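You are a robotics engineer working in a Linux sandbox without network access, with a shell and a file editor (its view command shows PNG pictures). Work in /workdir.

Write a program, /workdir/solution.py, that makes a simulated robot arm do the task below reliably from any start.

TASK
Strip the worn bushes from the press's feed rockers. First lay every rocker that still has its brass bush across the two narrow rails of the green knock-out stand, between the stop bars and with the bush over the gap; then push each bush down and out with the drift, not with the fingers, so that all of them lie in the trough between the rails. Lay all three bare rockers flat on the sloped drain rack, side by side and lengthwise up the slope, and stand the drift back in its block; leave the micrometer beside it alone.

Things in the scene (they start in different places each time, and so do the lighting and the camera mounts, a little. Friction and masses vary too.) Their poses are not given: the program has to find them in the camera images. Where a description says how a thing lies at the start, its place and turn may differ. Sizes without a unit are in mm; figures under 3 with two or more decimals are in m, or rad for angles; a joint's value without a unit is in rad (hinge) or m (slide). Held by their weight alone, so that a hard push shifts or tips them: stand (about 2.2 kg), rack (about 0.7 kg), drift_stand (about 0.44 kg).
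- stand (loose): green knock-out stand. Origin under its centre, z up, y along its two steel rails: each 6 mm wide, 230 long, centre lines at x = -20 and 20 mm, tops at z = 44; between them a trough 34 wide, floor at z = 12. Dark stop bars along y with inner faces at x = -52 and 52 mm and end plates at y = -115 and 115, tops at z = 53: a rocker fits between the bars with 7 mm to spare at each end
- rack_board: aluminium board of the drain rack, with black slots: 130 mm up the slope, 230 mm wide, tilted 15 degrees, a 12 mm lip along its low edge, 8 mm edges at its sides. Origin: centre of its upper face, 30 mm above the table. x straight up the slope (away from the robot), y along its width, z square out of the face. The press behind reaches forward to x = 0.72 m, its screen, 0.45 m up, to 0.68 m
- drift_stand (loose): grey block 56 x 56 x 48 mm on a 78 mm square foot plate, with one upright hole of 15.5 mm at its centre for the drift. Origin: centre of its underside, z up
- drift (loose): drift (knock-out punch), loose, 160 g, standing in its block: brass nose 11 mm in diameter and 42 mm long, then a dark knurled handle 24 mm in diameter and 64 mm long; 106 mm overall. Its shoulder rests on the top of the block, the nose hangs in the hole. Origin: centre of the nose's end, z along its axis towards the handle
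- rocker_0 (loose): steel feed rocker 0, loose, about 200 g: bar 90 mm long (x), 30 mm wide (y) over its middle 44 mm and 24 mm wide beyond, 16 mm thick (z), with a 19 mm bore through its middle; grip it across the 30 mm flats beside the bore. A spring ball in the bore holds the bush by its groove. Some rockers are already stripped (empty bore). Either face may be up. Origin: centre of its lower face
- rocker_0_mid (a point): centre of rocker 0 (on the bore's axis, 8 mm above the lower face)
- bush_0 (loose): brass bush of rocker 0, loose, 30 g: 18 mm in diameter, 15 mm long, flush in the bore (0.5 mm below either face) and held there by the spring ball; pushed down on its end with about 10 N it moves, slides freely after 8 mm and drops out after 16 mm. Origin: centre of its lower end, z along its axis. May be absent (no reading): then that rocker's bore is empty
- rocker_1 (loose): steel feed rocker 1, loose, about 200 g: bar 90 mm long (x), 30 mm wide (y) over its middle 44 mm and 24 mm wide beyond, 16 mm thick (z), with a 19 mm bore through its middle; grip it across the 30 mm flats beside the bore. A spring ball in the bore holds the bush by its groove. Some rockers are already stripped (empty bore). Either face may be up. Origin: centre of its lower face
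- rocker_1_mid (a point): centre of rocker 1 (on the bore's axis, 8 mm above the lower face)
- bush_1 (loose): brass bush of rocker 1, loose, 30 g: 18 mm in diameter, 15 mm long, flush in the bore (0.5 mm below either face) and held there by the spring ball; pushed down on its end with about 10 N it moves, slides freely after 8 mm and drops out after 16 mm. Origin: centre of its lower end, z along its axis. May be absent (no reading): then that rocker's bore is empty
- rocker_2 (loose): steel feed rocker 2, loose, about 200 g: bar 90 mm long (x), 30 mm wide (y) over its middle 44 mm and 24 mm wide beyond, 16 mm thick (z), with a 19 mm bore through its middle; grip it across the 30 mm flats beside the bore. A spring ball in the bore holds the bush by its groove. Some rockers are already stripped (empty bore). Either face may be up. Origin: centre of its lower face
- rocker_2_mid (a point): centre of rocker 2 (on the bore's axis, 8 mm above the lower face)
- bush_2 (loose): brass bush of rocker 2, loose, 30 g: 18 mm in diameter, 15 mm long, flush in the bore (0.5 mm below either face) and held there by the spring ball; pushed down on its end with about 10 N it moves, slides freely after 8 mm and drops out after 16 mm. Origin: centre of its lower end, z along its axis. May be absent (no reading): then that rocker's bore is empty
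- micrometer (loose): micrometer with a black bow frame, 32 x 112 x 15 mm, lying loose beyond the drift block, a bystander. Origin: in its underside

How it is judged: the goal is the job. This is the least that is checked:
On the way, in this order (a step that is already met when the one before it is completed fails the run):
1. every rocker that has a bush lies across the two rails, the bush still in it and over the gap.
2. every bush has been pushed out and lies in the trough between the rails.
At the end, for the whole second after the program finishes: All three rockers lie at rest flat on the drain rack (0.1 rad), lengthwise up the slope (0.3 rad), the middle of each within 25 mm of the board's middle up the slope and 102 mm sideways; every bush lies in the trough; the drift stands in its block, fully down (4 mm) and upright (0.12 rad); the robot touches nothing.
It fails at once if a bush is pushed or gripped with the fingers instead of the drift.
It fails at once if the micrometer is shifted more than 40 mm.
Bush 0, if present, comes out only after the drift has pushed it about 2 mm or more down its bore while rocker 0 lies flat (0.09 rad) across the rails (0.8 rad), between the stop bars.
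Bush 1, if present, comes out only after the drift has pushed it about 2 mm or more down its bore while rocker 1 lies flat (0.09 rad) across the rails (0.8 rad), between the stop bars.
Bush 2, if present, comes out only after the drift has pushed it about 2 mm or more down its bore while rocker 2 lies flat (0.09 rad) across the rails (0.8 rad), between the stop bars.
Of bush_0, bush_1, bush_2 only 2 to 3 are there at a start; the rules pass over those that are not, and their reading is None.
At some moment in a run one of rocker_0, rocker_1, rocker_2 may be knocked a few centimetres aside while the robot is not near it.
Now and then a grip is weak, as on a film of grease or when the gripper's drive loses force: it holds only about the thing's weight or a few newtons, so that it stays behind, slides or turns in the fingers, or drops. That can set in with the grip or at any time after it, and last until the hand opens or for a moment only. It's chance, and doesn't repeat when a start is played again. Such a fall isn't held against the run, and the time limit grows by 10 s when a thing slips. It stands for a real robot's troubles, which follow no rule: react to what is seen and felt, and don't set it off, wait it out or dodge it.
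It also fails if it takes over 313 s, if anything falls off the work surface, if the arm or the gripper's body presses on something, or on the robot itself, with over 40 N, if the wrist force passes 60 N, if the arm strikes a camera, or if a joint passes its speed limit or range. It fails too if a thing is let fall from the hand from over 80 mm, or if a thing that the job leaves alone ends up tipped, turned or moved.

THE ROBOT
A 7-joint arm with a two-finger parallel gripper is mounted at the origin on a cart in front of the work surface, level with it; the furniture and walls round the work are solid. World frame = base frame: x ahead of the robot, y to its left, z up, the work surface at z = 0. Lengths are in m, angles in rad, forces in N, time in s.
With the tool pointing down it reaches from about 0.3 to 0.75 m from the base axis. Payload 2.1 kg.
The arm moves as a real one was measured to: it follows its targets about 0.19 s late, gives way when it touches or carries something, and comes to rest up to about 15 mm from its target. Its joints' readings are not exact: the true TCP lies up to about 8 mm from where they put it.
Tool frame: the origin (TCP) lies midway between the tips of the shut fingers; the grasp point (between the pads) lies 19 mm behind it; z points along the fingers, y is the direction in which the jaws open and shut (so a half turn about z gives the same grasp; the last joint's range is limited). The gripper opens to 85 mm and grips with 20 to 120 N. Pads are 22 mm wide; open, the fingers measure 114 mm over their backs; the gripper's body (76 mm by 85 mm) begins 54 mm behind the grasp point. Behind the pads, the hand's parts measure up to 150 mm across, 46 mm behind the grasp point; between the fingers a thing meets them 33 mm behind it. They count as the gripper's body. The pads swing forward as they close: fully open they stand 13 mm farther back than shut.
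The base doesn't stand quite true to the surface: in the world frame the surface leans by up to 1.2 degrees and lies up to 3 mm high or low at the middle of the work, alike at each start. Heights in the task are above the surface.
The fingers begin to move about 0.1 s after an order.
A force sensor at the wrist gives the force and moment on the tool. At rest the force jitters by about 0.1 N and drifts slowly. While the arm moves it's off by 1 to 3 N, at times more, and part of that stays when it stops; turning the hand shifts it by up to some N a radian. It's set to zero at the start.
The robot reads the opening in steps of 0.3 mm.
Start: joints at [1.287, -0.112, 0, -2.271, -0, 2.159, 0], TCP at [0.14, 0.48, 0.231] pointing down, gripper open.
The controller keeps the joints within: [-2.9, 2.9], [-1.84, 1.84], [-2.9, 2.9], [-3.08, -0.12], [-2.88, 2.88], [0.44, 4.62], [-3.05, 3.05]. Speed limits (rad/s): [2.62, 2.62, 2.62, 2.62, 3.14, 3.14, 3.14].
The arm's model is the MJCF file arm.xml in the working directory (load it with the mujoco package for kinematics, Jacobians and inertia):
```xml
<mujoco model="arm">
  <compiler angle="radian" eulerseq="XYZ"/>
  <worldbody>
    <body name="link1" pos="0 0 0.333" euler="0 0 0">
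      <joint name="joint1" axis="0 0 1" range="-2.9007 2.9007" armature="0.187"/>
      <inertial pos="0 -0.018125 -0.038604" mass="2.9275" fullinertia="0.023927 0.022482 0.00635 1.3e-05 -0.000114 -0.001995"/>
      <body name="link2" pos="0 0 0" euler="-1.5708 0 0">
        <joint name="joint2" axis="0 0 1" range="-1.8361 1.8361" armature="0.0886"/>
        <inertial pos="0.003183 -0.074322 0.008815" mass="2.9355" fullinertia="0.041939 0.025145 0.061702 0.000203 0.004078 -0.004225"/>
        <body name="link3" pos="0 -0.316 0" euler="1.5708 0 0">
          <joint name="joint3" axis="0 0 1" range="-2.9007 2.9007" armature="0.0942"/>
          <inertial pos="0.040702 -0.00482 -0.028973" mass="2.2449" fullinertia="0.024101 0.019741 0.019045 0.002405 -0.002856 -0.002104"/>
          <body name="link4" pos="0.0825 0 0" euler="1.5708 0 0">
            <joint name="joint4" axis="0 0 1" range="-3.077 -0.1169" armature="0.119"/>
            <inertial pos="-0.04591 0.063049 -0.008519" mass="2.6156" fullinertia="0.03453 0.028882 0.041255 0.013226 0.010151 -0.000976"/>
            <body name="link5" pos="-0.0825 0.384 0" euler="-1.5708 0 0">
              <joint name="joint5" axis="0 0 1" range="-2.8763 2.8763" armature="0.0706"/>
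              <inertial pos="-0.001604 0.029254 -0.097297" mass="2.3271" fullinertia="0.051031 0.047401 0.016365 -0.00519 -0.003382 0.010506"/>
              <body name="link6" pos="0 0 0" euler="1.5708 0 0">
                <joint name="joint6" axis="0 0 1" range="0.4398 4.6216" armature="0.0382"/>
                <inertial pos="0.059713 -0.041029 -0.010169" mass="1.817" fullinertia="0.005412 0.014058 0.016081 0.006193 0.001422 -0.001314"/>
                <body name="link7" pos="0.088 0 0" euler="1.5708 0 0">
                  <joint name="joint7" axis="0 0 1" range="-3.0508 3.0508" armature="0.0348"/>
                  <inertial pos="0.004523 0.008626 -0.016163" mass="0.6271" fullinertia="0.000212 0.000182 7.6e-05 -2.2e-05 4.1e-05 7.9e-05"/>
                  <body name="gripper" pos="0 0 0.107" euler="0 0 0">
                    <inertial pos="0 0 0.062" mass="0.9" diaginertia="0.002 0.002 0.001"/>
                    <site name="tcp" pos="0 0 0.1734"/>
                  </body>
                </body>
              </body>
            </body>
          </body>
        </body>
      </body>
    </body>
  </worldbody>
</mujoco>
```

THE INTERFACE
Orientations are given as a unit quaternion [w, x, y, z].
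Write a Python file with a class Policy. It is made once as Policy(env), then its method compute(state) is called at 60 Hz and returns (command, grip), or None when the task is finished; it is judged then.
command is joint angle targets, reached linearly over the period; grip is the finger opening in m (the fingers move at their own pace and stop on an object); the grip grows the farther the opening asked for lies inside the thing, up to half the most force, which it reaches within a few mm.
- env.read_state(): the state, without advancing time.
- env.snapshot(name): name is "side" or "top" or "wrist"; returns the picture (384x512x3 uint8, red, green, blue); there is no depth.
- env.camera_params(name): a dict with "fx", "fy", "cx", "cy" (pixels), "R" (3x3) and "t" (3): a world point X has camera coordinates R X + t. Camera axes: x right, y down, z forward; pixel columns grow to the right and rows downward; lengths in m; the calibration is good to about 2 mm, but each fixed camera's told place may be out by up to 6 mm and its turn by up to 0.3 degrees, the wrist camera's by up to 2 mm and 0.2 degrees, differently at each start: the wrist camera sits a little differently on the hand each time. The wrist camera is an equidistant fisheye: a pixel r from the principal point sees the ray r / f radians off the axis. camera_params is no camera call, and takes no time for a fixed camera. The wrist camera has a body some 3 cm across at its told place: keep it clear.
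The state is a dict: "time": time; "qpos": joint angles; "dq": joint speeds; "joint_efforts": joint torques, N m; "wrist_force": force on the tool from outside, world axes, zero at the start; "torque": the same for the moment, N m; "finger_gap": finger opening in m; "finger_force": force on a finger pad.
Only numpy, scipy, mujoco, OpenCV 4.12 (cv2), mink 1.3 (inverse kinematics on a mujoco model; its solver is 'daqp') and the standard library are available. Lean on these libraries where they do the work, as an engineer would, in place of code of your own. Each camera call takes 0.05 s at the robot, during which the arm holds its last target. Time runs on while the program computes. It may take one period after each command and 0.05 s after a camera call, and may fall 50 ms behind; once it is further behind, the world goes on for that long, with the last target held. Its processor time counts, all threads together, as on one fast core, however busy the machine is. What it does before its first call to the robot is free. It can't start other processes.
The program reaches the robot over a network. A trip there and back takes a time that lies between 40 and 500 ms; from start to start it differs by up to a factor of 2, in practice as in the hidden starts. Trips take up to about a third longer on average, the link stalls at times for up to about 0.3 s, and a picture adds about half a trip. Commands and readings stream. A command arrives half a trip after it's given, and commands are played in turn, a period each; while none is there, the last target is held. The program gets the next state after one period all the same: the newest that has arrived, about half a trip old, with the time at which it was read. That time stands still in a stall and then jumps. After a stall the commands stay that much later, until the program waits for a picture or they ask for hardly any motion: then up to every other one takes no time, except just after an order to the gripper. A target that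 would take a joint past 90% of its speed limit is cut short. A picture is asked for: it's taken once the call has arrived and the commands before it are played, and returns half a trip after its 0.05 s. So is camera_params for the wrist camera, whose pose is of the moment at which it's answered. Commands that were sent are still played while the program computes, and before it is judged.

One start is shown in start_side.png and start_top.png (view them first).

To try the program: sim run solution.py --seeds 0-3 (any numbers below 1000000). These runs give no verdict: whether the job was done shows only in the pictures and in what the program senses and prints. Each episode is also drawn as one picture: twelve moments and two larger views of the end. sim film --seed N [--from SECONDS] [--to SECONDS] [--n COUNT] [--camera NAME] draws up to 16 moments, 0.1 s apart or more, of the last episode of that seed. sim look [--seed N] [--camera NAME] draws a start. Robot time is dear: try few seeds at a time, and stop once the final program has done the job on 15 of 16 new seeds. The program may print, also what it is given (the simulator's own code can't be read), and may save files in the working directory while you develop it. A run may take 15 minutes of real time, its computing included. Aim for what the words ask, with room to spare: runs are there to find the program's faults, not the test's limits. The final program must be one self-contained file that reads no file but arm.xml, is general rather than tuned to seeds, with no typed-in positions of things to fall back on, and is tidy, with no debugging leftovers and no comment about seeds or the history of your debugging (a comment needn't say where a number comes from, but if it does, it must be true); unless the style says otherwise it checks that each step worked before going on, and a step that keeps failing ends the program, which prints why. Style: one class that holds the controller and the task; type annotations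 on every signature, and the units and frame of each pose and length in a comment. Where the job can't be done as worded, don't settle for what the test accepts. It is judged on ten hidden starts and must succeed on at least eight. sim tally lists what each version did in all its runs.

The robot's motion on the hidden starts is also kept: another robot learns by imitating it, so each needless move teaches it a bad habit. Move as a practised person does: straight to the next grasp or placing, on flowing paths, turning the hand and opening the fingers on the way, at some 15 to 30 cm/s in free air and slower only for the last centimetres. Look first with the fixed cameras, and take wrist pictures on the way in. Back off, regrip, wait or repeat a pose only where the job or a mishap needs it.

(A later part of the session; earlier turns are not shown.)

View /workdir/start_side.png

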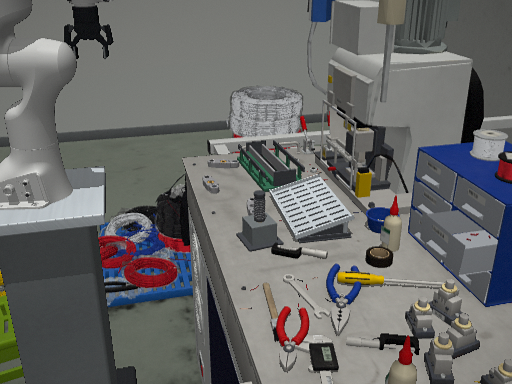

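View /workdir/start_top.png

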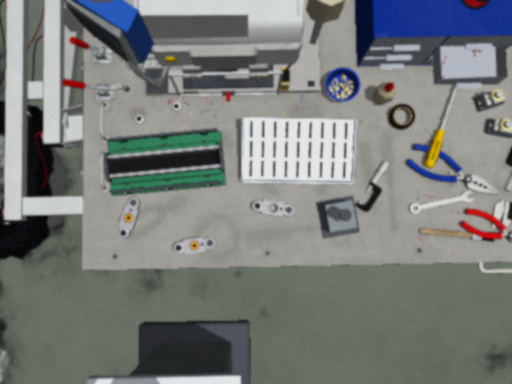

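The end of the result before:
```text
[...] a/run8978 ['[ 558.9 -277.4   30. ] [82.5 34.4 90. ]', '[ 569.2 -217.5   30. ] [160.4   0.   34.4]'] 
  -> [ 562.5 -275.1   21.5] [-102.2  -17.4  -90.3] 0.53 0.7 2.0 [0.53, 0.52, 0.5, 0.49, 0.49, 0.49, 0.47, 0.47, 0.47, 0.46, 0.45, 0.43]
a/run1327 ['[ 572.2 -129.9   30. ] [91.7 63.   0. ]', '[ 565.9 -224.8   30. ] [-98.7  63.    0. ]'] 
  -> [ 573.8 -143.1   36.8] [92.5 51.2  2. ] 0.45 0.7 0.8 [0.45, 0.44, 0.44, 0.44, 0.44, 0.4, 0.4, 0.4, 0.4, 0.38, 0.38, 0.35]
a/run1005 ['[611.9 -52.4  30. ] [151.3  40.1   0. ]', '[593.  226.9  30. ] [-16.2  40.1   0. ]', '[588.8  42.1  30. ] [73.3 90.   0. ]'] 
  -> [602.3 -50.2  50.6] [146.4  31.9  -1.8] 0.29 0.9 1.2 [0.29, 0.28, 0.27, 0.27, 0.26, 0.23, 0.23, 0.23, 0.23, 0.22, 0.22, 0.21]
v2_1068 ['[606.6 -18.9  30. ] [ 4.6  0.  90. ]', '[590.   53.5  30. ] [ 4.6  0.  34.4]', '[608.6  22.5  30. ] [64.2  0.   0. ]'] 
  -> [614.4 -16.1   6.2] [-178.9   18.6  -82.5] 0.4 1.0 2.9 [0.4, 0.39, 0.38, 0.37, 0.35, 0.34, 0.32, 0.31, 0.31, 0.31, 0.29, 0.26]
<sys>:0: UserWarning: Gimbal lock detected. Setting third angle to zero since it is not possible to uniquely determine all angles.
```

```bash
cd /workdir; export OMP_NUM_THREADS=1; cat > dev/t6.py <<'E'
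import sys,pickle; sys.path.insert(0,'dev')
from run import *
D=pickle.load(open(f'old/a/run1327.pkl','rb')); P=Logged(None); P.lens=D['lens']; P.mount=D['mount']; P.path.append(np.zeros(6))
T={k.name:k for k in (P.stand,P.rack,P.block,P.drift,*P.rockers)}
def V(i): P.state=D['P'][i]['st']; return P.develop(D['P'][i]['im'],D['P'][i]['cam'])
for n,(pose,seen,lost,bush) in D['P'][6]['world'].items(): k=T[n]; k.pose,k.seen,k.lost,k.bush=pose,seen,lost,bush
vs=[V(7),V(8)]; [P.cover_known(x) for x in vs]; ims=[]
for g in (P.pose((.5707,-.1291,.0598),*np.radians([86.7,63.8,0])),P.pose((.5738,-.1431,.0368),*np.radians([92.5,51.2,0]))):
    for _ in range(3): g,m=P.fit_thing(vs,P.drift,g,(.01,.01,.01,.15,.15,.15)); print(show(g),m)
    for v,i in zip(vs,(7,8)):
        k=6; im=cv2.resize(D['P'][i]['im'],None,fx=k,fy=k,interpolation=cv2.INTER_CUBIC); ed=P.drift_shape(P.eye(v,g)); us=P.project(v,P.apply(g,ed[:,:3])); rows=P.measure(v,P.drift_shape,g,2)
        for u,q in zip(us,rows): cv2.circle(im,(int((u[0]+.5)*k),int((u[1]+.5)*k)),3,(0,255,255) if not q[8] else (0,255,0) if q[7]>.3 and abs(q[6])<.8 else (255,0,0),-1)
        c=P.project(v,np.array([.572,-.145,.055]))*k; ims.append(im[int(c[1]-180):int(c[1]-180)+360,int(c[0]-400):int(c[0]-400)+900])
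cv2.imwrite('m.png',np.vstack([np.hstack(ims[:2]),np.hstack(ims[2:])])[...,::-1])
E
python dev/t6.py
```

View /workdir/m.png

```text
[ 570.5 -129.5   59.5] [86.2 63.4 -2. ] 0.44770887896816647
[ 570.6 -129.6   59.9] [85.9 63.2 -2.2] 0.4441586227077086
[ 570.5 -129.6   60. ] [85.6 63.3 -2.4] 0.4446257540905436
[ 573.8 -143.2   36.5] [92.7 51.2  2.2] 0.4594193120634937
[ 573.9 -143.2   36.4] [92.8 51.2  2.3] 0.4559838333933287
[ 573.9 -143.2   36.4] [93.  51.2  2.4] 0.4554188504467213
```

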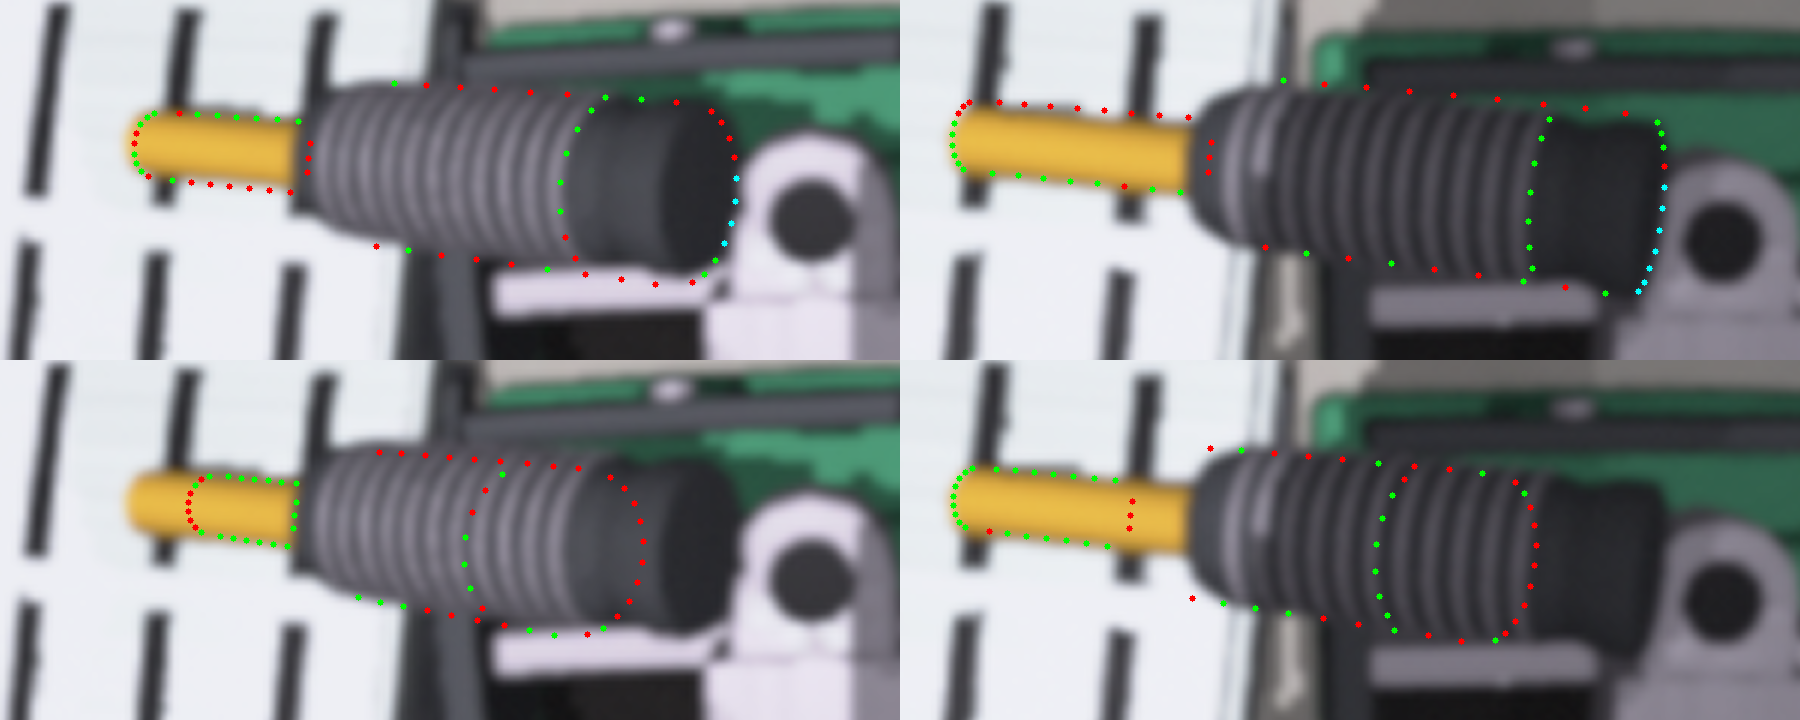

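```bash
cd /workdir; export OMP_NUM_THREADS=1; PYTHONPATH=dev python - <<'E'
from ed import *
between("        # The drift as seen by a camera on its +x side","        slot = np.vstack([line((-16.6",'''        # The drift as seen by a camera on its +x side. Its handle tapers from the knurl to the shoulder.
        nose, head = ring((0, 0, -74), 5.5, 20, BRASS), ring((0, 0, 32), -11.7, 24, GREY)
        knurl = ring((0, 0, 20), -12, 20, GREY, 0.4)
        flank = np.vstack([line((0, 5.5, -72), (0, 5.5, -34), 8, BRASS, 0.6), line((0, 12, 31), (0, 12, 20), 2, GREY),
                           line((0, 12, 20), (0, 12, -25), 7, GREY, 0.6)])
        self.drift_sides = np.vstack([flank, self.mirrored(flank), knurl[knurl[:, 0] > 6 * MM]])
        self.drift_ends = np.vstack([nose[nose[:, 0] > MM], head[head[:, 0] < -MM]])
        self.drift_tapers = [ring((0, 0, z), -radius, count, BRASS, 2)[[-1, 0, 1]]
                             for z, radius, count in ((-26, 12, 36), (-32, 7.5, 20))]

''')
between("    def drift_shape(","    def stand_shape(",'''    def drift_shape(self, eye: Array) -> Array:
        """The outline of the drift, without what the handle hides of the nose."""
        facing = self.pose(yaw=np.arctan2(eye[1], eye[0]))
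        if eye[2] < SHOULDER:
            ends = self.turned(self.drift_ends, np.diag([-1, 1, 1]))
            return self.turned(np.vstack([self.drift_sides, ends, self.drift_tapers[1]]), facing)
        taper = self.drift_tapers[int(np.hypot(eye[0], eye[1]) > 0.75 * (eye[2] - SHOULDER))]
        edges = self.turned(np.vstack([self.drift_sides, self.drift_ends, taper]), facing)
        radius = np.linalg.norm(self.seen_at(edges[:, :3], eye, taper[1, 2]), axis=1)
        return edges[(edges[:, 2] > SHOULDER - MM) | (radius > taper[1, 0] + MM)]

''')
save()
E
python dev/mk.py; python dev/t5.py | grep -A1 "1327\|1005"; sed -i 's#data/run#old/run#' dev/replay.py; python dev/replay.py 2178 1419 1199 1068 | grep drift | grep -v None | cut -c1-110
```

```text
a/run1327 ['[ 572.2 -127.8   30. ] [91.7 63.   0. ]', '[ 565.9 -227.    30. ] [-98.7  63.    0. ]'] 
  -> [ 569.6 -128.9   61.8] [91.6 63.7  2.3] 0.49 0.8 0.8 [0.49, 0.48, 0.48, 0.48, 0.48, 0.41, 0.41, 0.41, 0.39, 0.39, 0.37, 0.36]
a/run1005 ['[611.9 -52.4  30. ] [151.3  40.1   0. ]', '[580.4 -35.6  30. ] [-25.4  63.    0. ]', '[601.4  82.   30. ] [87.1 90.   0. ]'] 
  -> [603.8 -39.4  84.3] [165.2  44.9   0. ] 0.26 0.7 1.1 [0.26, 0.25, 0.25, 0.25, 0.24, 0.24, 0.24, 0.23, 0.22, 0.22, 0.21, 0.21]
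2178 6 drift [-0.9  0.  14.1] [-0.   0.1  0. ] [-0.8 -0.3 14.5] [-0.  -0.5  0. ] 0.76 {-74: ((0.1), (0.91)), -
2178 7 drift [-0.9  0.  14.1] [-0.   0.1  0. ] [-0.9 -0.4 14.6] [-0.  -0.5  0. ] 0.76 {-74: ((0.2), (0.91)), -
2178 8 drift [-0.9  0.  14.1] [-0.   0.1  0. ] [-0.9 -0.5 14.5] [-0.  -0.9 -0. ] 0.6 {-74: ((0.5), (0.92)), -2
2178 9 drift [-0.9  0.  14.1] [-0.   0.1  0. ] [-0.8 -0.3 14.5] [-0.  -0.9  0. ] 0.6 {-74: ((0.5), (0.92)), -2
2178 10 drift [-0.9  0.  14.1] [-0.   0.1  0. ] [-0.8 -0.4 14.5] [-0.  -0.9 -0. ] 0.61 {-74: ((0.5), (0.92)), 
1419 10 drift [-1.2 -0.9 13.1] [-0.1  0.1  0. ] [-1.4 -1.5 11.3] [-0.1 -0.6 -0. ] 0.63 {-74: ((0.3), (0.89)), 
1419 11 drift [-1.2 -0.9 13.1] [-0.1  0.1  0. ] [-1.5 -1.4 11.7] [-0.1 -0.5 -0. ] 0.66 {-74: ((0.4), (0.89)), 
1419 12 drift [-1.2 -0.9 13.1] [-0.1  0.1  0. ] [-1.5 -1.3 11.8] [-0.1 -0.5 -0. ] 0.66 {-74: ((0.4), (0.89)), 
1419 13 drift [-1.2 -0.9 13.1] [-0.1  0.1  0. ] [-1.4 -1.1 11.8] [-0.1 -0.6  0. ] 0.57 {-74: ((0.6), (0.89)), 
1199 8 drift [-1.1 -0.5 13.7] [-0.1  0.1  0. ] [-1.3 -0.9 12.2] [-0.1 -0.4  0. ] 0.73 {-74: ((0.3), (0.9)), -2
1199 9 drift [-1.1 -0.5 13.7] [-0.1  0.1  0. ] [-1.3 -0.9 12.3] [-0.1 -0.4  0. ] 0.75 {-74: ((0.3), (0.9)), -2
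1199 10 drift [-1.1 -0.5 13.7] [-0.1  0.1  0. ] [-1.3 -0.9 12.2] [-0.1 -0.4  0. ] 0.74 {-74: ((0.3), (0.9)), -
1199 11 drift [-1.1 -0.5 13.7] [-0.1  0.1  0. ] [-1.3 -1.2 12.1] [-0.1 -0.4  0. ] 0.76 {-74: ((0.2), (0.9)), -
1068 8 drift [-0.3 -0.1 12.6] [-0.   0.1  0.1] [-0.4 -2.2 12.4] [-0.  -0.5  0. ] 0.6 {-74: ((0.4), (0.89)), -2
1068 9 drift [-0.3 -0.1 12.6] [-0.   0.1  0.1] [-0.4 -2.3 12.4] [-0.  -0.5  0. ] 0.6 {-74: ((0.3), (0.89)), -2
1068 10 drift [-0.3 -0.1 12.6] [-0.   0.1  0.1] [-0.4 -2.3 12.4] [-0.  -0.5  0. ] 0.62 {-74: ((0.3), (0.89)), 
1068 11 drift [-0.3 -0.1 12.6] [-0.   0.1  0.1] [-0.4 -2.1 12.6] [-0.  -0.4  0. ] 0.63 {-74: ((0.4), (0.89)), 
<sys>:0: UserWarning: Gimbal lock detected. Setting third angle to zero since it is not possible to uniquely determine all angles.
```

```bash
cd /workdir; export OMP_NUM_THREADS=1; PYTHONPATH=dev python - <<'E'
from ed import *
rep('''        _, aside, _, turn = self.coordinates(self.lying(pose, plane))[:4]
        found = match > (0.33 if not flat else 0.42 if abs(aside) < 0.004 and abs(turn) < 0.06 else 0.5)
''','''        local = self.lying(pose, plane)
        found = match > (0.33 if not flat else 0.42 if abs(local[1, 3]) < 0.004 and abs(local[1, 0]) < 0.06 else 0.5)
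''')
rep('''    def survey(self)''','''    def count_bushes(self) -> int:
        """The number of bushes that a picture from above shows in the trough."""
        view = self.look("top")
        x, y = np.meshgrid(np.arange(-22, 23) * MM, np.arange(-120, 121) * MM)
        points = self.apply(self.stand_at_first, np.dstack([x, y, np.full_like(x, 0.025)]))
        brass = self.sample(view.cues, self.project(view, points))[..., BRASS] > 0.5
        areas = cv2.connectedComponentsWithStats(brass.astype(np.uint8))[2][1:, cv2.CC_STAT_AREA]  # mm^2
        return int(np.ceil(areas[areas > 40] / 380).sum())

    def survey(self)''')
rep("self.stand_at_first = np.zeros(3)    # world position by the top camera","self.stand_at_first = np.eye(4)      # its pose by the top camera")
rep("self.stand_at_first = self.stand.pose[:3, 3]","self.stand_at_first = self.stand.pose")
rep("self.pose(self.stand_at_first - self.stand.pose[:3, 3])","self.pose((self.stand_at_first - self.stand.pose)[:3, 3])")
rep('''                return "Done: the bushes are out, the rockers are on the rack and the drift is in its block."
''','''                if (count := self.count_bushes()) < bushes:
                    return f"Stopped: all is put away, but only {count} of {bushes} bushes are to be seen in the trough."
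                return "Done: the bushes are in the trough, the rockers on the rack and the drift in its block."
''')
rep('''        steps = {"pick"''','''        bushes = sum(rocker.bush for rocker in self.rockers)
        steps = {"pick"''')
save()
E
sed -i "s/\['stand'\]\[0\]\[:3,3\]/['stand'][0]/" dev/t5.py; python dev/mk.py; python dev/mock.py "(1,7,14,25)" ; python dev/t4.py 1 10 | cut -c1-300; rm -rf data/run* data/slot*
```

```text
Stopped: all is put away, but only 0 of 3 bushes are to be seen in the trough.
log 1068 wall 5
1 time 41.8 max joint speed 1.75 []
Stopped: all is put away, but only 0 of 3 bushes are to be seen in the trough.
log 1068 wall 5
7 time 41.3 max joint speed 1.63 []
Stopped: all is put away, but only 0 of 2 bushes are to be seen in the trough.
log 1068 wall 5
14 time 39.0 max joint speed 1.87 []
Stopped: all is put away, but only 0 of 2 bushes are to be seen in the trough.
log 1068 wall 5
25 time 39.0 max joint speed 1.94 []
0 [ 0.5 -0.3] 4 t 3.7 v 1.6199999999999999 ok False [' 22.47   grasp None'] {'there was no room for the fingers', 'it slipped out'} [0. 0. 0.]
1 [ 0.4 -0.2] 162 t 4.0 v 1.74 ok False [' 22.00   grasp None'] {'there was no room for the fingers', 'it slipped out'} [0. 0. 0.]
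2 [ 0.4 -0.1] 118 t 7.5 v 1.68 ok True [" 16.73   grasp ('[ 418.3 -132.1    8.6] [118.   32.7   0. ]', '[ 3.4 -0.  -2.2] [ -0.  -57.3  -0. ]', np.float64(0.046))"] {'it slipped out'} [ 66.3 -57.3   0. ]
3 [ 0.5 -0.1] -170 t 9.8 v 2.2199999999999998 ok True [" 21.63   grasp ('[ 468.2 -134.3    9.1] [-170.1   44.2    0. ]', '[ 2.9  0.  -2.8] [ -0.  -45.8   0. ]', np.float64(0.046))"] {'it has moved', 'it slipped out'} [-134.3  -45.8   -0. ]
4 [ 0.5 -0.2] -61 t 3.9 v 1.14 ok False [' 21.02   grasp None'] {'there was no room for the fingers', 'it slipped out'} [0. 0. 0.]
5 [ 0.4 -0.2] -17 t 7.1 v 2.2199999999999998 ok True [" 15.50   grasp ('[ 376.7 -188.1    8.6] [-16.7  32.7   0. ]', '[ 3.4 -0.  -2.2] [ -0.  -57.3   0. ]', np.float64(0.046))"] {'it slipped out'} [  3.2 -57.3   0. ]
6 [ 0.4 -0.1] -107 t 8.1 v 1.5599999999999998 ok True [" 21.00   grasp ('[397.3 -47.8   8.6] [-106.8   32.7    0. ]', '[ 3.4  0.  -2.2] [  0.  -57.3  -0. ]', np.float64(0.046))"] {'it slipped out'} [-116.2  -57.3    0. ]
7 [0.4 0. ] -79 t 7.7 v 1.6199999999999999 ok True [" 19.97   grasp ('[427.7  43.7   8.3] [-79.1  21.2   0. ]', '[ 3.7  0.  -1.4] [ -0.  -68.8  -0. ]', np.float64(0.046))"] {'it slipped out'} [-93.9 -68.8   0. ]
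8 [ 0.5 -0.1] 166 t 18.6 v 2.2199999999999998 ok False [" 37.25   grasp ('[ 464.2 -134.2    9.1] [166.2  44.2   0. ]', '[ 2.9 -0.  -2.8] [  0.  -45.8  -0. ]', np.float64(0.046))"] {'it has moved', 'there was no room for the fingers', 'it slipped out'} [-13.8 -32.7   0. ]
9 [0.4 0. ] -80 t 8.1 v 1.68 ok True [" 16.03   grasp ('[382.1  40.1   8.6] [-80.3  32.7   0. ]', '[ 3.4  0.  -2.2] [ -0.  -57.3   0. ]', np.float64(0.046))"] {'it slipped out'} [-88.6 -57.3   0. ]
```

```bash
cd /workdir; export OMP_NUM_THREADS=1; PYTHONPATH=dev python - <<'E'
from ed import *
rep('''    def plan_grasp(self, thing: Thing) -> Grasp | None:
        """The plainest grasp of a thing that the hand can come down to freely."""''','''    def plan_grasp(self, thing: Thing, hovering: bool) -> Grasp | None:
        """The plainest grasp that the hand can come down to freely; if it hovers there already, as it is turned."""''')
rep('''        if thing is self.drift:  # level''','''        if hovering:
            cost += 1.5 * (np.einsum("nij,ij->n", hands[:, :3, :3], self.waypoint()[:3, :3]) < 1 + 2 * np.cos(0.29))
        if thing is self.drift:  # level''')
rep("self.plan_grasp(thing) or","self.plan_grasp(thing, False) or")
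rep("grasp = self.plan_grasp(thing)\n","grasp = self.plan_grasp(thing, True)\n")
save()
m=open('dev/mk.py').read().replace("def plan_grasp(s,k):\n        g=super().plan_grasp(k)","def plan_grasp(s,k,h):\n        g=super().plan_grasp(k,h)").replace("if g is None or abs","if g is None or np.linalg.norm((g.hand-k.pose)[:2,3])>.004 or abs")
open('dev/mk.py','w').write(m)
E
python dev/mk.py; python dev/t4.py 1 10 | cut -c1-60;  rm -rf data/run*; time sim run dev/run.py --seeds 9-12
```

```text
0 [ 0.5 -0.3] 4 t 3.7 v 1.6199999999999999 ok False [' 22.47
1 [ 0.4 -0.2] 162 t 4.0 v 1.74 ok False [' 22.00   grasp Non
2 [ 0.4 -0.1] 118 t 7.5 v 1.68 ok True [" 16.73   grasp ('[ 
3 [ 0.5 -0.1] -170 t 9.1 v 2.2199999999999998 ok True [" 20.
4 [ 0.5 -0.2] -61 t 3.9 v 1.14 ok False [' 21.02   grasp Non
5 [ 0.4 -0.2] -17 t 7.1 v 2.2199999999999998 ok True [" 15.5
6 [ 0.4 -0.1] -107 t 8.1 v 1.5599999999999998 ok True [" 21.
7 [0.4 0. ] -79 t 7.7 v 1.6199999999999999 ok True [" 19.97 
8 [ 0.5 -0.1] 166 t 8.8 v 2.2199999999999998 ok True [" 21.1
9 [0.4 0. ] -80 t 8.1 v 1.68 ok True [" 16.03   grasp ('[382
seed 9: ran (43.92 s, 0.49 s of it while the program computed)
  peaks (forces smoothed over 0.04 s; joint_speed as a share of its limit): {'wrist_N': 5.5, 'joint_speed': 0.51}
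  printed:
    Done: the bushes are in the trough, the rockers on the rack and the drift in its block.
    log 1701 wall 207
seed 10: ran (45.0 s, 0.68 s of it while the program computed)
  peaks (forces smoothed over 0.04 s; joint_speed as a share of its limit): {'wrist_N': 5.34, 'joint_speed': 0.49}
  printed:
    Done: the bushes are in the trough, the rockers on the rack and the drift in its block.
    log 0030 wall 214
seed 11: ran (61.95 s, 1.83 s of it while the program computed)
  peaks (forces smoothed over 0.04 s; joint_speed as a share of its limit): {'wrist_N': 7.08, 'joint_speed': 0.44}
  printed:
    36.4 s, lay rocker 3: the grip is weak
    38.6 s, lay rocker 3: put it back for a better grip
    45.8 s, pick rocker 1: it is not where it was
    Done: the bushes are in the trough, the rockers on the rack and the drift in its block.
    log 0269 wall 318
seed 12: ran (49.44 s, 0.76 s of it while the program computed)
  peaks (forces smoothed over 0.04 s; joint_speed as a share of its limit): {'wrist_N': 5.46, 'joint_speed': 0.49}
  printed:
    29.6 s, lay rocker 1: it did not land as expected
    Done: the bushes are in the trough, the rockers on the rack and the drift in its block.
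    log 8753 wall 228
seed 9 drawn, picture: /workdir/pics/film_22_9.png
seed 10 drawn, picture: /workdir/pics/film_22_10.png
seed 11 drawn, picture: /workdir/pics/film_22_11.png
seed 12 drawn, picture: /workdir/pics/film_22_12.png
4 run

real	6m3.497s
user	0m0.075s
sys	0m0.039s
```

```bash
cd /workdir; export OMP_NUM_THREADS=1; mkdir -p old/b; cp data/run* old/b; awk '$1>34' data/run0269.txt | cut -c1-190; echo; awk '$1>25&&$1<36' data/run8753.txt | cut -c1-190; grep -ah "touch\|grasp" data/run1701.txt data/run0030.txt | cut -c1-150; cat > dev/ends.py <<'E'
import sys,cv2,numpy as np
ims=[]
for f in sys.argv[1:]:
    im=cv2.imread(f)[675:]; a=np.hstack([im[120:330,0:600],im[80:290,640:1140]]); cv2.putText(a,f.split('_')[-1][:-4],(5,25),0,.8,(0,255,255),2); ims.append(a)
cv2.imwrite('m.png',np.vstack(ims))
E
python dev/ends.py pics/film_22_{9,10,11,12}.png
```

View /workdir/m.png

```text
 34.52 PIC 11 wrist err [0.2 0.  0.1] dq 0.004
 34.52   locate stand [601.5 -13.8   2.2] [ 0.7  0.2 -0.2] m 0.74 d [-2.1  0.6  0.1]
 34.52   spot rocker 3  [602.8 -14.8  54.5] [ 0.7  0.1 -0.2] m [0.81] d [-2.1  0.6  0.2] brass 0.00 on stand [ 1.1 -1.1 52.2] [-0.1 -0.1 -0. ]
 34.52   cpu 0.054
 35.75 grip rocker 3 True gap 28.9 ff 45 F [-1.8  0.5  5.7] err [ 0.5 -0.4  0.8]
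 36.38 TROUBLE the grip is weak
 38.43 touch 5.2 F [-4.1  0.5 13.9] err [0.3 0.1 5.2]
 38.60 TROUBLE put it back for a better grip
 39.43 PIC 12 wrist err [ 0.9 -0.7 -0.7] dq 0.004
 39.43   locate stand [601.4 -13.7   2.7] [ 0.8  0.2 -0.2] m 0.73 d [-0.   0.2  0.5]
 39.43   spot rocker 3  [603.9 -15.2  54.9] [ 0.6  0.1 -0.2] m [0.81] d [ 1.3 -1.  -3.9] brass 0.00 on stand [ 2.3 -1.7 52.2] [-0.2 -0.1 -0. ]
 39.43   cpu 0.051
 40.53 grip rocker 3 True gap 28.9 ff 41 F [-0.8  0.4  2.8] err [ 0.2 -0.4 -0.2]
 42.34 PIC 13 wrist err [-1.6 -0.5 -0.6] dq 0.005
 42.34   in_hand True [-0.5 -0.3  4.3] [-0.  0. -0.] m 0.70 was [-0.2  0.4  4.7] [-0.  0.  0.]
 42.34   locate rack [ 602.3 -302.8   34.2] [  4.3 -14.9  -0.1] m 0.80 d [-0.5 -3.3  0.2]
 42.34   spot rocker 2  [ 575.3 -230.1   36.5] [-175.5   14.5    0.1] m [0.78] d [-8.3 -1.3 -2. ] brass 0.00 on rack [-20.1  74.5   7.9] [0.2 0.4 0.1]
 42.34   cpu 0.058
 43.33 touch 0.1 F [-4.8  2.   8. ] err [-0.5  0.3 -0.1]
 45.77 PIC 14 wrist err [ 0.5 -0.4  1.6] dq 0.024
 45.77   spot rocker 1 LOST [416.7  50.2   8. ] [77.9  0.   0. ] m [0.18, 0.49, 0.45, 0.39, 0.36, 0.43, 0.34] d [0. 0. 0.] brass 0.00
 45.77 TROUBLE it is not where it was
 45.77 FIND rocker 1
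 45.77   cpu 0.208
 48.37 PIC 15 top err [ 1.5 -1.3  0.2] dq 0.012
 48.37   cpu 1.162
 51.28 PIC 16 wrist err [ 0.2 -1.6 -0. ] dq 0.021
 52.11 PIC 17 wrist err [ 0.1 -1.1  0.4] dq 0.021
 52.11   found True [475.9  58.7   8.1] [76.3  0.5 -2.8] z-axis [-4.6  2.  99.9]
 52.11   cpu 3.848
 54.60 PIC 18 wrist err [ 0.  -0.1  0.3] dq 0.073
 54.60   spot rocker 1  [473.7  59.7  11.5] [76.2  0.3 -2.8] m [0.78] d [-2.2  1.   3.4] brass 0.00
 54.60   cpu 0.061
 55.90 grip rocker 1 True gap 28.6 ff 54 F [-1.5 -0.4  5.3] err [1.6 0.  1.5]
 58.45 PIC 19 wrist err [-1.   0.4 -0.4] dq 0.010
 58.45   in_hand True [-0.5 -0.5  3.2] [-0.   0.1  0.1] m 0.74 was [-0.4  1.6  3.1] [0.  0.1 0.1]
 58.45   locate rack [ 604.1 -302.7   34.1] [  4.3 -14.8  -0.2] m 0.63 d [ 1.8  0.1 -0.1]
 58.45   spot rocker 2  [ 577.2 -230.2   36.3] [-175.4   14.5    0.2] m [0.82] d [ 1.9 -0.1 -0.1] brass 0.00 on rack [-20.1  74.3   7.9] [0.3 0.3 0. ]
 58.45   spot rocker 3  [ 582.7 -304.8   36.6] [  4.3 -14.6  -0.1] m [0.79] d [-5.9 -0.9 -2.2] brass 0.00 on rack [-20.1  -0.5   7.9] [-0.1  0.2  0. ]
 58.45   cpu 0.131
 59.37 touch 1.0 F [-4.7  2.   7.1] err [-1.1  0.6  0.8]
 60.38 PIC 20 wrist err [-0.1 -0.1  0.4] dq 0.020
 60.38   locate rack [ 602.9 -303.1   33.5] [  4.3 -14.8  -0.2] m 0.66 d [-1.2 -0.4 -0.5]
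 60.38   spot rocker 1  [ 586.8 -375.9   36.2] [  4.2 -14.6  -0.1] m [0.81] d [-9.  -0.4 -2.7] brass 0.00 on rack [-20.1 -71.4   7.9] [-0.1  0.2  0. ]
 60.38   spot rocker 2  [ 576.  -230.5   35.8] [-175.6   14.5    0.2] m [0.83] d [-1.2 -0.3 -0.5] brass 0.00 on rack [-20.1  74.4   7.9] [0.2 0.2 0. ]
 60.38   spot rocker 3  [ 581.5 -305.1   36.1] [  4.2 -14.6  -0.1] m [0.82] d [-1.2 -0.3 -0.6] brass 0.00 on rack [-20.1  -0.4   7.9] [-0.1  0.2  0. ]
 60.52 PIC 21 top err [-0.7  0.4 -0.4] dq 0.002
 60.52   cpu 0.124

 26.48 PIC 9 wrist err [ 0.2 -0.4 -1.4] dq 0.027
 26.48   locate stand [615.6 -39.6   3.4] [ 0.7 -0.2 -0.3] m 0.59 d [ 1.2  0.9 -1.1]
 26.48   spot rocker 1  [ 617.5 -112.5   56. ] [ 0.7 -0.3 -0.3] m [0.78] d [ 1.3  0.4 -0.6] brass 0.29 on stand [  1.1 -73.1  52.3] [-0.1 -0.2 -0. ]
 26.48   spot rocker 2  [621.9 -40.   55.5] [-0.2 -0.1 -0.3] m [0.52, 0.79, 0.4, 0.48, 0.52, 0.4, 0.39] d [ 1.2  0.5 -0.9] brass 0.00 on stand [ 6.4 -0.8 52.1] [-0.9  0.1  0. ]
 26.48   cpu 0.196
 27.62 grip rocker 1 True gap 28.9 ff 44 F [-1.5  0.8  5.3] err [ 0.5 -0.   0.9]
 28.77 PIC 10 wrist err [-1.4 -0.7 -0.3] dq 0.019
 28.77   in_hand True [-1.2 -1.   3.6] [-0.   0.1  0. ] m 0.61 was [-0.5  0.1  3.6] [-0.   0.1  0. ]
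 28.77   locate rack [ 594.8 -285.5   31.1] [ -4.9 -15.   -0.4] m 0.51 d [-15.8  -7.4   0.9]
 28.77   cpu 0.042
 29.44 touch 10.6 F [-2.   1.2  3.5] err [-5.1  1.   9.6]
 29.62 TROUBLE it did not land as expected
 29.62   grasp ('[ 583.5 -211.8   40.5] [ -4.7 -14.4  -0.4]', '[-0.   0.  -4.5] [0. 0. 0.]', np.float64(0.046))
 30.60 PIC 11 wrist err [-0.3  0.3 -0.2] dq 0.012
 30.60   locate rack [ 611.9 -288.2   35.6] [ -5.1 -14.9  -0.3] m 0.82 d [17.1 -2.7  4.6]
 30.60   spot rocker 1  [ 585.3 -214.7   31.5] [ -4.2 -14.   -0.5] m [0.42, 0.42, 0.46, 0.48, 0.47, 0.39, 0.5] d [  2.9  -3.  -13.4] brass 0.00 on rack [-32.9  70.8   4.9] [ 0.9  0.9 -0. ]
 30.60   grasp ('[ 585.6 -214.7   30.1] [ -4.2 -14.   -0.5]', '[ 0.   0.  -1.5] [ 0.  0. -0.]', np.float64(0.046))
 30.60   cpu 0.237
 31.96 grip rocker 1 True gap 28.9 ff 45 F [-2.4  0.7  4.3] err [ 0.4 -0.1  0.4]
 32.97 PIC 12 wrist err [-1.1 -0.4  0.6] dq 0.006
 32.97   in_hand True [-2.4 -1.8  5. ] [0.5 5.  0.1] m 0.57 was [-0.5  0.1  1.2] [-0.  -0.1 -0. ]
 32.97   locate rack [ 612.8 -287.9   35.7] [ -5.2 -14.9  -0.3] m 0.90 d [1.  0.3 0.1]
 32.97   cpu 0.115
 34.09 touch -3.3 F [-2.2  1.   2.1] err [ 0.4 -0.9 -3.3]
 35.59 PIC 13 wrist err [0.  0.  0.1] dq 0.005
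 35.59   locate stand [613.4 -39.2   4.2] [ 0.7 -0.1 -0.3] m 0.69 d [-2.2  0.4  0.8]
 35.59   spot rocker 2  [619.6 -39.4  56.3] [-0.1 -0.1 -0.3] m [0.79] d [-2.3  0.7  0.8] brass 0.21 on stand [ 6.3 -0.5 52.1] [-0.8  0.1 -0. ]
 35.59   cpu 0.060
  7.03 touch -1.0 F [-3.5  0.5  8.9] err [-0.2 -0.1 -1. ]
 12.85 touch -0.4 F [-4.9  1.7 14.9] err [ 0.1 -0.4 -0.4]
 23.92 touch 0.4 F [-2.6  1.4  8.9] err [ 0.  -0.   0.4]
 30.03 touch 0.9 F [-4.1  0.6  7.6] err [ 0.4 -0.2  1.1]
 35.12 touch 0.1 F [-10.2  -0.3  16.4] err [-0.1 -0.1  0.1]
 41.19 touch 2.0 F [-3.1 -0.8  4.3] err [-0.7 -0.6  1.9]
  6.80 touch 0.3 F [-1.1  0.1  2.4] err [-0.5 -0.9  0.3]
 12.43 touch 1.5 F [-1.   0.1  3.1] err [-0.5  0.5  1.5]
 24.88 touch -0.9 F [-0.9  1.1  4.7] err [ 0.2 -0.2 -0.9]
 31.60 touch 0.0 F [-2.3  0.7  4. ] err [0.  0.6 0. ]
 36.59 touch -0.3 F [-1.7  0.7  2.8] err [ 0.1  0.7 -0.3]
 42.38 touch 0.1 F [-6.7  3.8 14. ] err [-0.3  0.4 -0. ]
```

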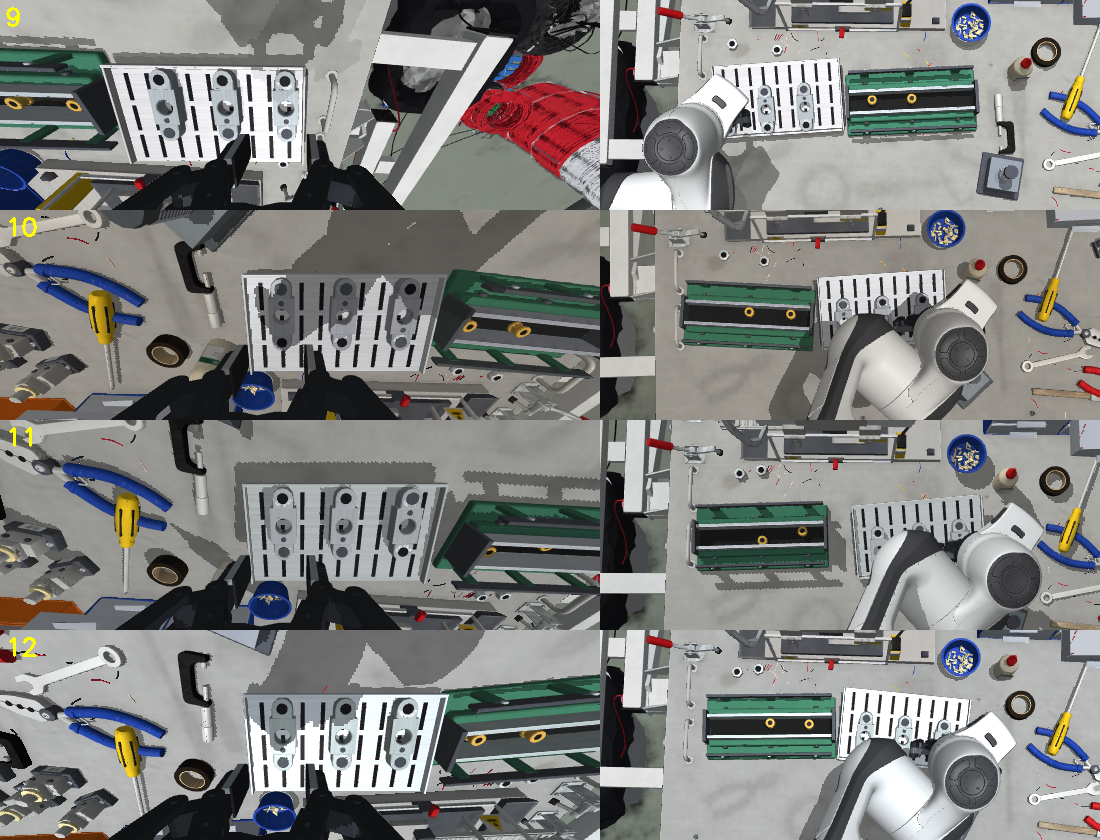

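```bash
cd /workdir; export OMP_NUM_THREADS=1; M=.45 python dev/pics.py 0269 14 1.55; mv m.png m1.png;  M=.45 python dev/pics.py 8753 10,11 1.55; python -c "
import cv2,numpy as np; cv2.imwrite('m.png',np.vstack([cv2.imread('m1.png'),cv2.imread('m.png')]))"
```

View /workdir/m.png

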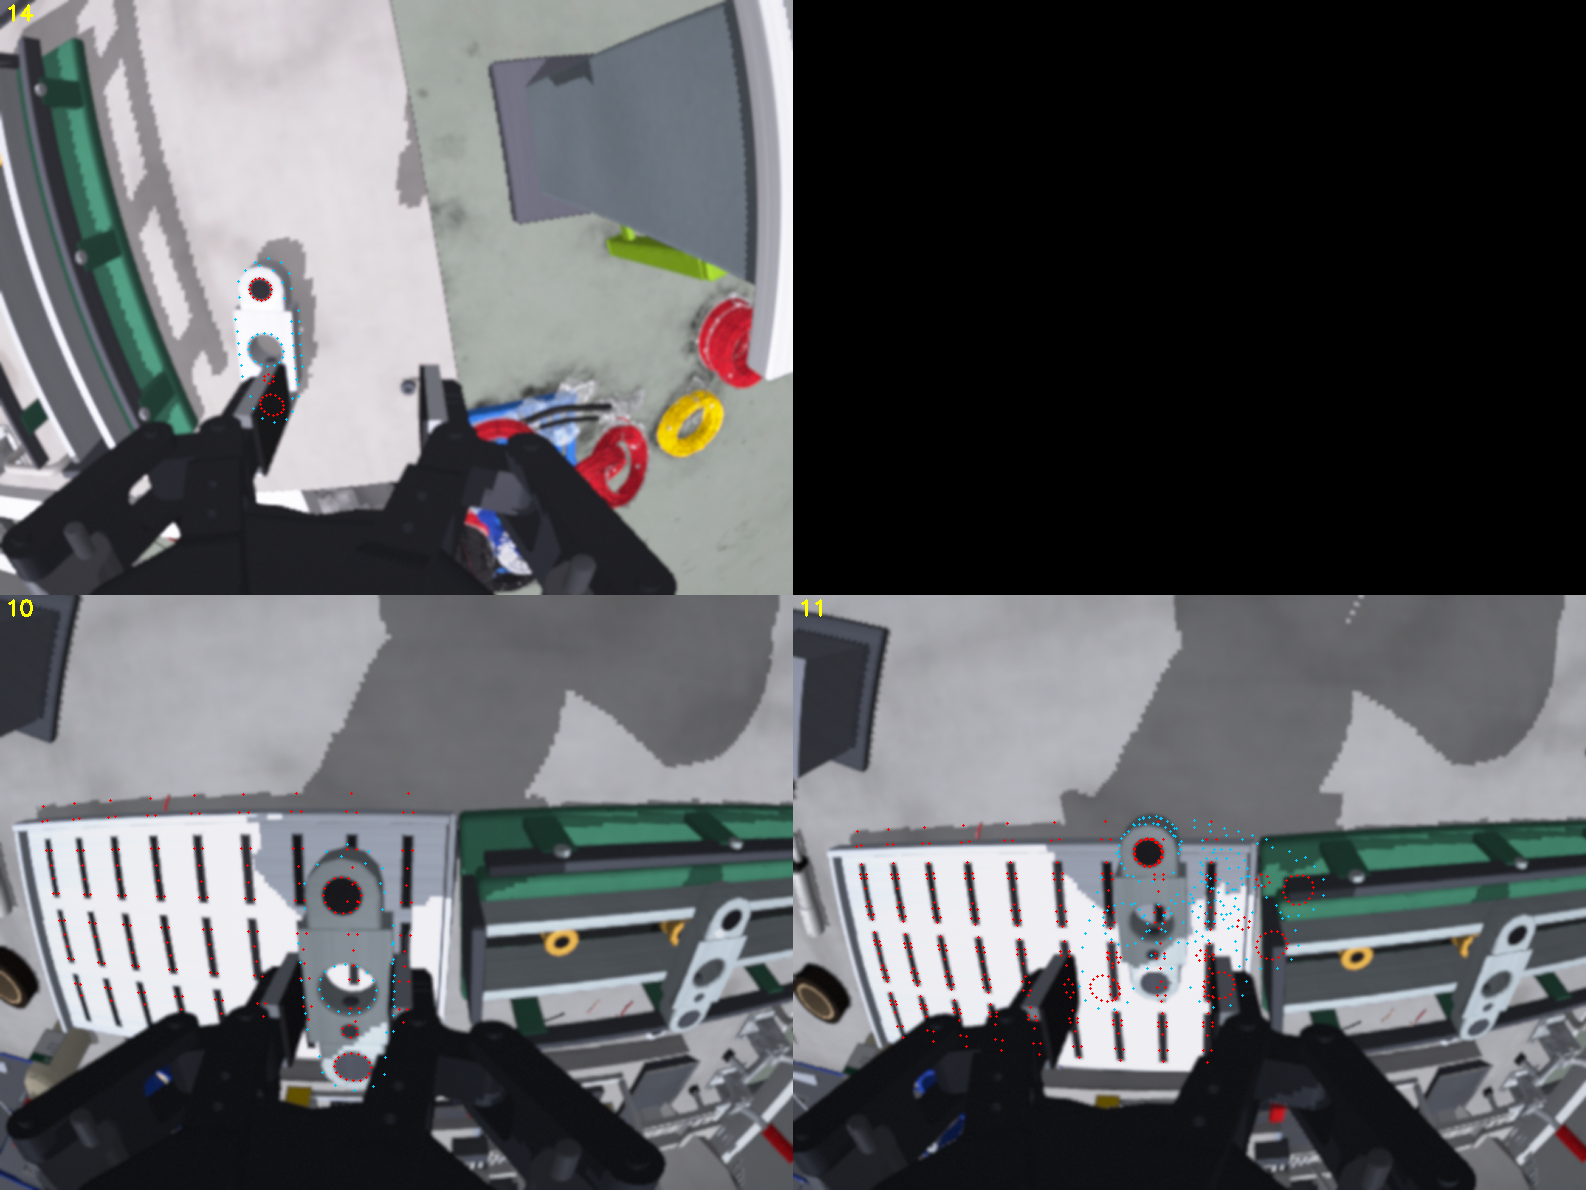

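```bash
cd /workdir; export OMP_NUM_THREADS=1; PYTHONPATH=dev python - <<'E'
from ed import *
between("    def locate(self","    def spot(self",'''    def locate(self, view: View, fixture: Thing) -> bool:
        """Update a fixture's pose from a wrist picture; False if it has never been seen from close by."""
        best, plane = 0.42, self.pose(fixture.pose[:3, 3])
        attitude = np.linalg.inv(plane) @ fixture.pose
        wide = (0.035, 0.011 if fixture is self.rack and fixture.seen else 0.035)  # the slots repeat sideways
        stages = [(0.011, 0.025, 1), (wide, 0.1, 3)] if fixture.seen else [(wide, 0.025, 3), (wide, 0.1, 3)]
        for reach, turn, count in stages:
            attitudes = [yaw @ attitude for yaw in self.yaws(-turn, turn, 0.025)]
            for rough, _ in self.search(view, fixture.shape, plane, reach, attitudes, count):
                pose, match = self.fit([view], fixture.shape, rough, (0.01, 0.01, 0.01, 0.005, 0.005, 0.05))
                if match > best:
                    best, fixture.pose, view.fixture = match, pose, fixture
            if best > 0.53:
                break
        if view.fixture is self.stand and not self.stand.seen:  # the top camera is out by as much for the others
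            for other in (self.rack, self.block, self.drift):
                other.pose = self.shifted(other.pose, (self.stand.pose - self.stand_at_first)[:3, 3])
        fixture.seen |= view.fixture is fixture
        return fixture.seen

''')
rep("line((16.6, 2.2, 0), (16.6, -2.2, 0), 1, GREY)]","line((16.6, 2.2, 0), (16.6, -2.2, 0), 1, GREY, 1.5)]")
rep('''    def spot(self, view: View, thing: Thing) -> bool:
        """Update a loose thing's pose from a wrist picture; if it is missing in plain sight, it is lost."""''','''    def spot(self, view: View, thing: Thing, sought: bool = False) -> bool:
        """Update a loose thing's pose from a wrist picture.

        If it is missing although it is sought or in plain sight, it is first in doubt and next time lost.
        """''')
between("        if flat and match < 0.58:","        return found",'''        if flat and match < 0.58:
            farther = max(candidates(0.08, 1.54, 6) or [(plane, 0.0)], key=lambda hit: hit[1])
            if farther[1] > (0.58 if found else match):
                (pose, match), found = farther, farther[1] > 0.58
        in_sight, full = self.measure(view, thing.shape, thing.pose, 2)[:, 8:].sum(axis=0)
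        if found:
            thing.pose, thing.seen, thing.lost = pose, True, False
            thing.bush |= flat and match > 0.5 and self.brass_in_bore(view, pose) > 0.7
        elif sought or in_sight > 0.65 * full:
            thing.pose, thing.seen, thing.lost = pose if match > 0.45 else thing.pose, False, not thing.seen
''')
rep('''            thing.lost = not self.spot(view, thing)
''','''            self.spot(view, thing, sought=True)
''')
rep('''        if thing.lost:
            return "it is not where it was"''','''        if thing.lost or not thing.seen:
            return "it is not where it was"''')
rep("if any(other.lost and self.support(other.pose) is fixture for other in self.rockers):","if any(not other.seen and self.support(other.pose) is fixture for other in self.rockers):")
rep('''            rocker.seen = False
            self.spot(view, rocker)
''','''            self.spot(view, rocker, sought=True)
''')
rep("        # `seen`: the wrist camera has confirmed the pose. `lost`: the pose is of no use any more.\n","        # `seen`: a fixture's pose is from the wrist camera; a loose thing's is not in doubt. `lost`: it is useless.\n")
save()
m=open('dev/mk.py').read().replace("def spot(s,view,k):","def spot(s,view,k,**kw):").replace("super().spot(view,k)","super().spot(view,k,**kw)").replace("'' if r else 'unseen'","'' if r else 'unseen' if k.seen else 'DOUBT'").replace("r=super().locate(view,f);","s.fm=[]; r=super().locate(view,f);").replace("m {s.lastm:.2f} d {(f.pose","m {s.fm} d {(f.pose").replace("s.lastm=r[1]\n        for v","s.lastm=r[1]; s.fm.append(round(r[1],2))\n        for v").replace("s.ms=[];s.t0","s.fm=[];s.ms=[];s.t0")
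open('dev/mk.py','w').write(m)
m=open('dev/mock.py').read().replace("def spot(s,v,k):","def spot(s,v,k,**kw):")
open('dev/mock.py','w').write(m)
E
python dev/mk.py; sed -i 's/^    P.state=p/    P.stand_at_first=D["P"][1]["world"]["stand"][0]; P.state=p/' dev/replay2.py; for t in 8753 0269 1701 0030; do python dev/replay2.py old/b/run$t.pkl | grep -a "rack \[\|LOST\|DOUBT\|unseen" | grep -av "spot rocker .  " | cut -c1-170; echo; done; python dev/toptest.py | awk '{print $2,$4,$5,$(NF-5),$(NF-4),$(NF-3)}' | sort -k3 | head -8
```

```text
  3.39   spot rocker 1 unseen [ 439.9 -155.     8. ] [22.9  0.   0. ] m [0.3, 0.78, 0.45, 0.44, 0.39, 0.35, 0.45] d [0. 0. 0.] brass 0.00
 28.77   locate rack [ 612.6 -287.1   35.9] [ -4.9 -15.   -0.3] m [0.89, 0.47, 0.41] d [ 2.  -8.9  5.7]
 30.60   locate rack [ 611.9 -288.2   35.6] [ -5.1 -14.9  -0.3] m [0.41, 0.81, 0.41, 0.52] d [17.1 -2.7  4.6]
 32.97   locate rack [ 612.8 -287.9   35.7] [ -5.2 -14.9  -0.3] m [0.9] d [1.  0.3 0.1]
 38.66   locate rack [ 614.6 -288.5   35.7] [ -5.4 -14.9  -0.3] m [0.81] d [ 1.8 -0.5  0. ]
 45.67   locate rack [ 616.2 -289.3   35.1] [ -5.5 -14.9  -0.3] m [0.7] d [ 1.7 -0.8 -0.6]
 47.87   locate rack [ 615.3 -289.6   34.6] [ -5.5 -14.9  -0.4] m [0.7] d [-0.9 -0.3 -0.5]

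 31.92   locate rack [ 602.7 -299.6   33.9] [  4.4 -15.   -0.1] m [0.84, 0.72, 0.69] d [13.2 -1.2  3.8]
 42.34   locate rack [ 602.3 -302.8   34.2] [  4.3 -14.9  -0.1] m [0.8] d [-0.5 -3.3  0.2]
 45.77   spot rocker 1 DOUBT [474.3  58.7   8.5] [76.8 -0.1 -0. ] m [0.18, 0.49, 0.45, 0.39, 0.36, 0.43, 0.34] d [57.6  8.5  0.5] brass 0.00
 58.45   locate rack [ 604.1 -302.7   34.1] [  4.3 -14.8  -0.2] m [0.63] d [ 1.8  0.1 -0.1]
 60.38   locate rack [ 602.9 -303.1   33.5] [  4.3 -14.8  -0.2] m [0.65] d [-1.2 -0.4 -0.6]

 28.97   locate rack [609.3 -32.3  34.4] [  3.4 -14.9  -0. ] m [0.86, 0.72, 0.41] d [-1.6 -6.6  4.6]
 34.15   locate rack [607.4  -6.9  34.5] [  3.8 -14.9   0.2] m [0.63] d [-0.8  0.7  0.7]
 40.28   locate rack [606.1  -6.3  34.6] [  3.7 -14.9   0.5] m [0.44, 0.44, 0.25, 0.25] d [-1.3  0.7  0.1]
 42.33   locate rack [606.7  -5.4  34. ] [  3.1 -14.9   0.5] m [0.53, 0.53, 0.3, 0.31] d [ 0.6  0.9 -0.6]

 27.27   spot rocker 1 unseen [601.3 -94.8  53.6] [173.8  -0.1   0.3] m [0.11, 0.39, 0.31, 0.39, 0.36, 0.37, 0.36] d [0. 0. 0.] brass 0.00 on stand [  6.8 -75.2  52.1] [-
 30.62   locate rack [ 606.2 -267.2   34. ] [  1.3 -15.   -0.3] m [0.9, 0.78, 0.76] d [ 4.5 -8.2  3.9]
 35.60   locate rack [ 607.9 -267.8   33.9] [  1.1 -15.   -0.2] m [0.79] d [ 1.7 -0.6 -0.2]
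 41.38   locate rack [ 608.8 -269.5   33.1] [  1.1 -14.9  -0.3] m [0.65] d [ 0.9 -1.7 -0.7]
 43.43   locate rack [ 607.9 -269.6   32.7] [  1.2 -14.8  -0.3] m [0.67] d [-0.9 -0.1 -0.4]

None [[0.71], [0.49]] [0.268, 0.3, 0.272]
None [[0.68], [0.49]] [0.268, 0.3, 0.27]
None [[0.72], [0.51]] [0.267, 0.3, 0.267]
None [[0.67], [0.52]] [0.268, 0.3, 0.267]
None [[0.7], [0.53]] [0.267, 0.3, 0.267]
None [[0.69], [0.54]] [0.267, 0.3, 0.279]
None [[0.68], [0.55]] [0.267, 0.3, 0.267]
None [[0.63], [0.55]] [0.268, 0.3, 0.267]
```

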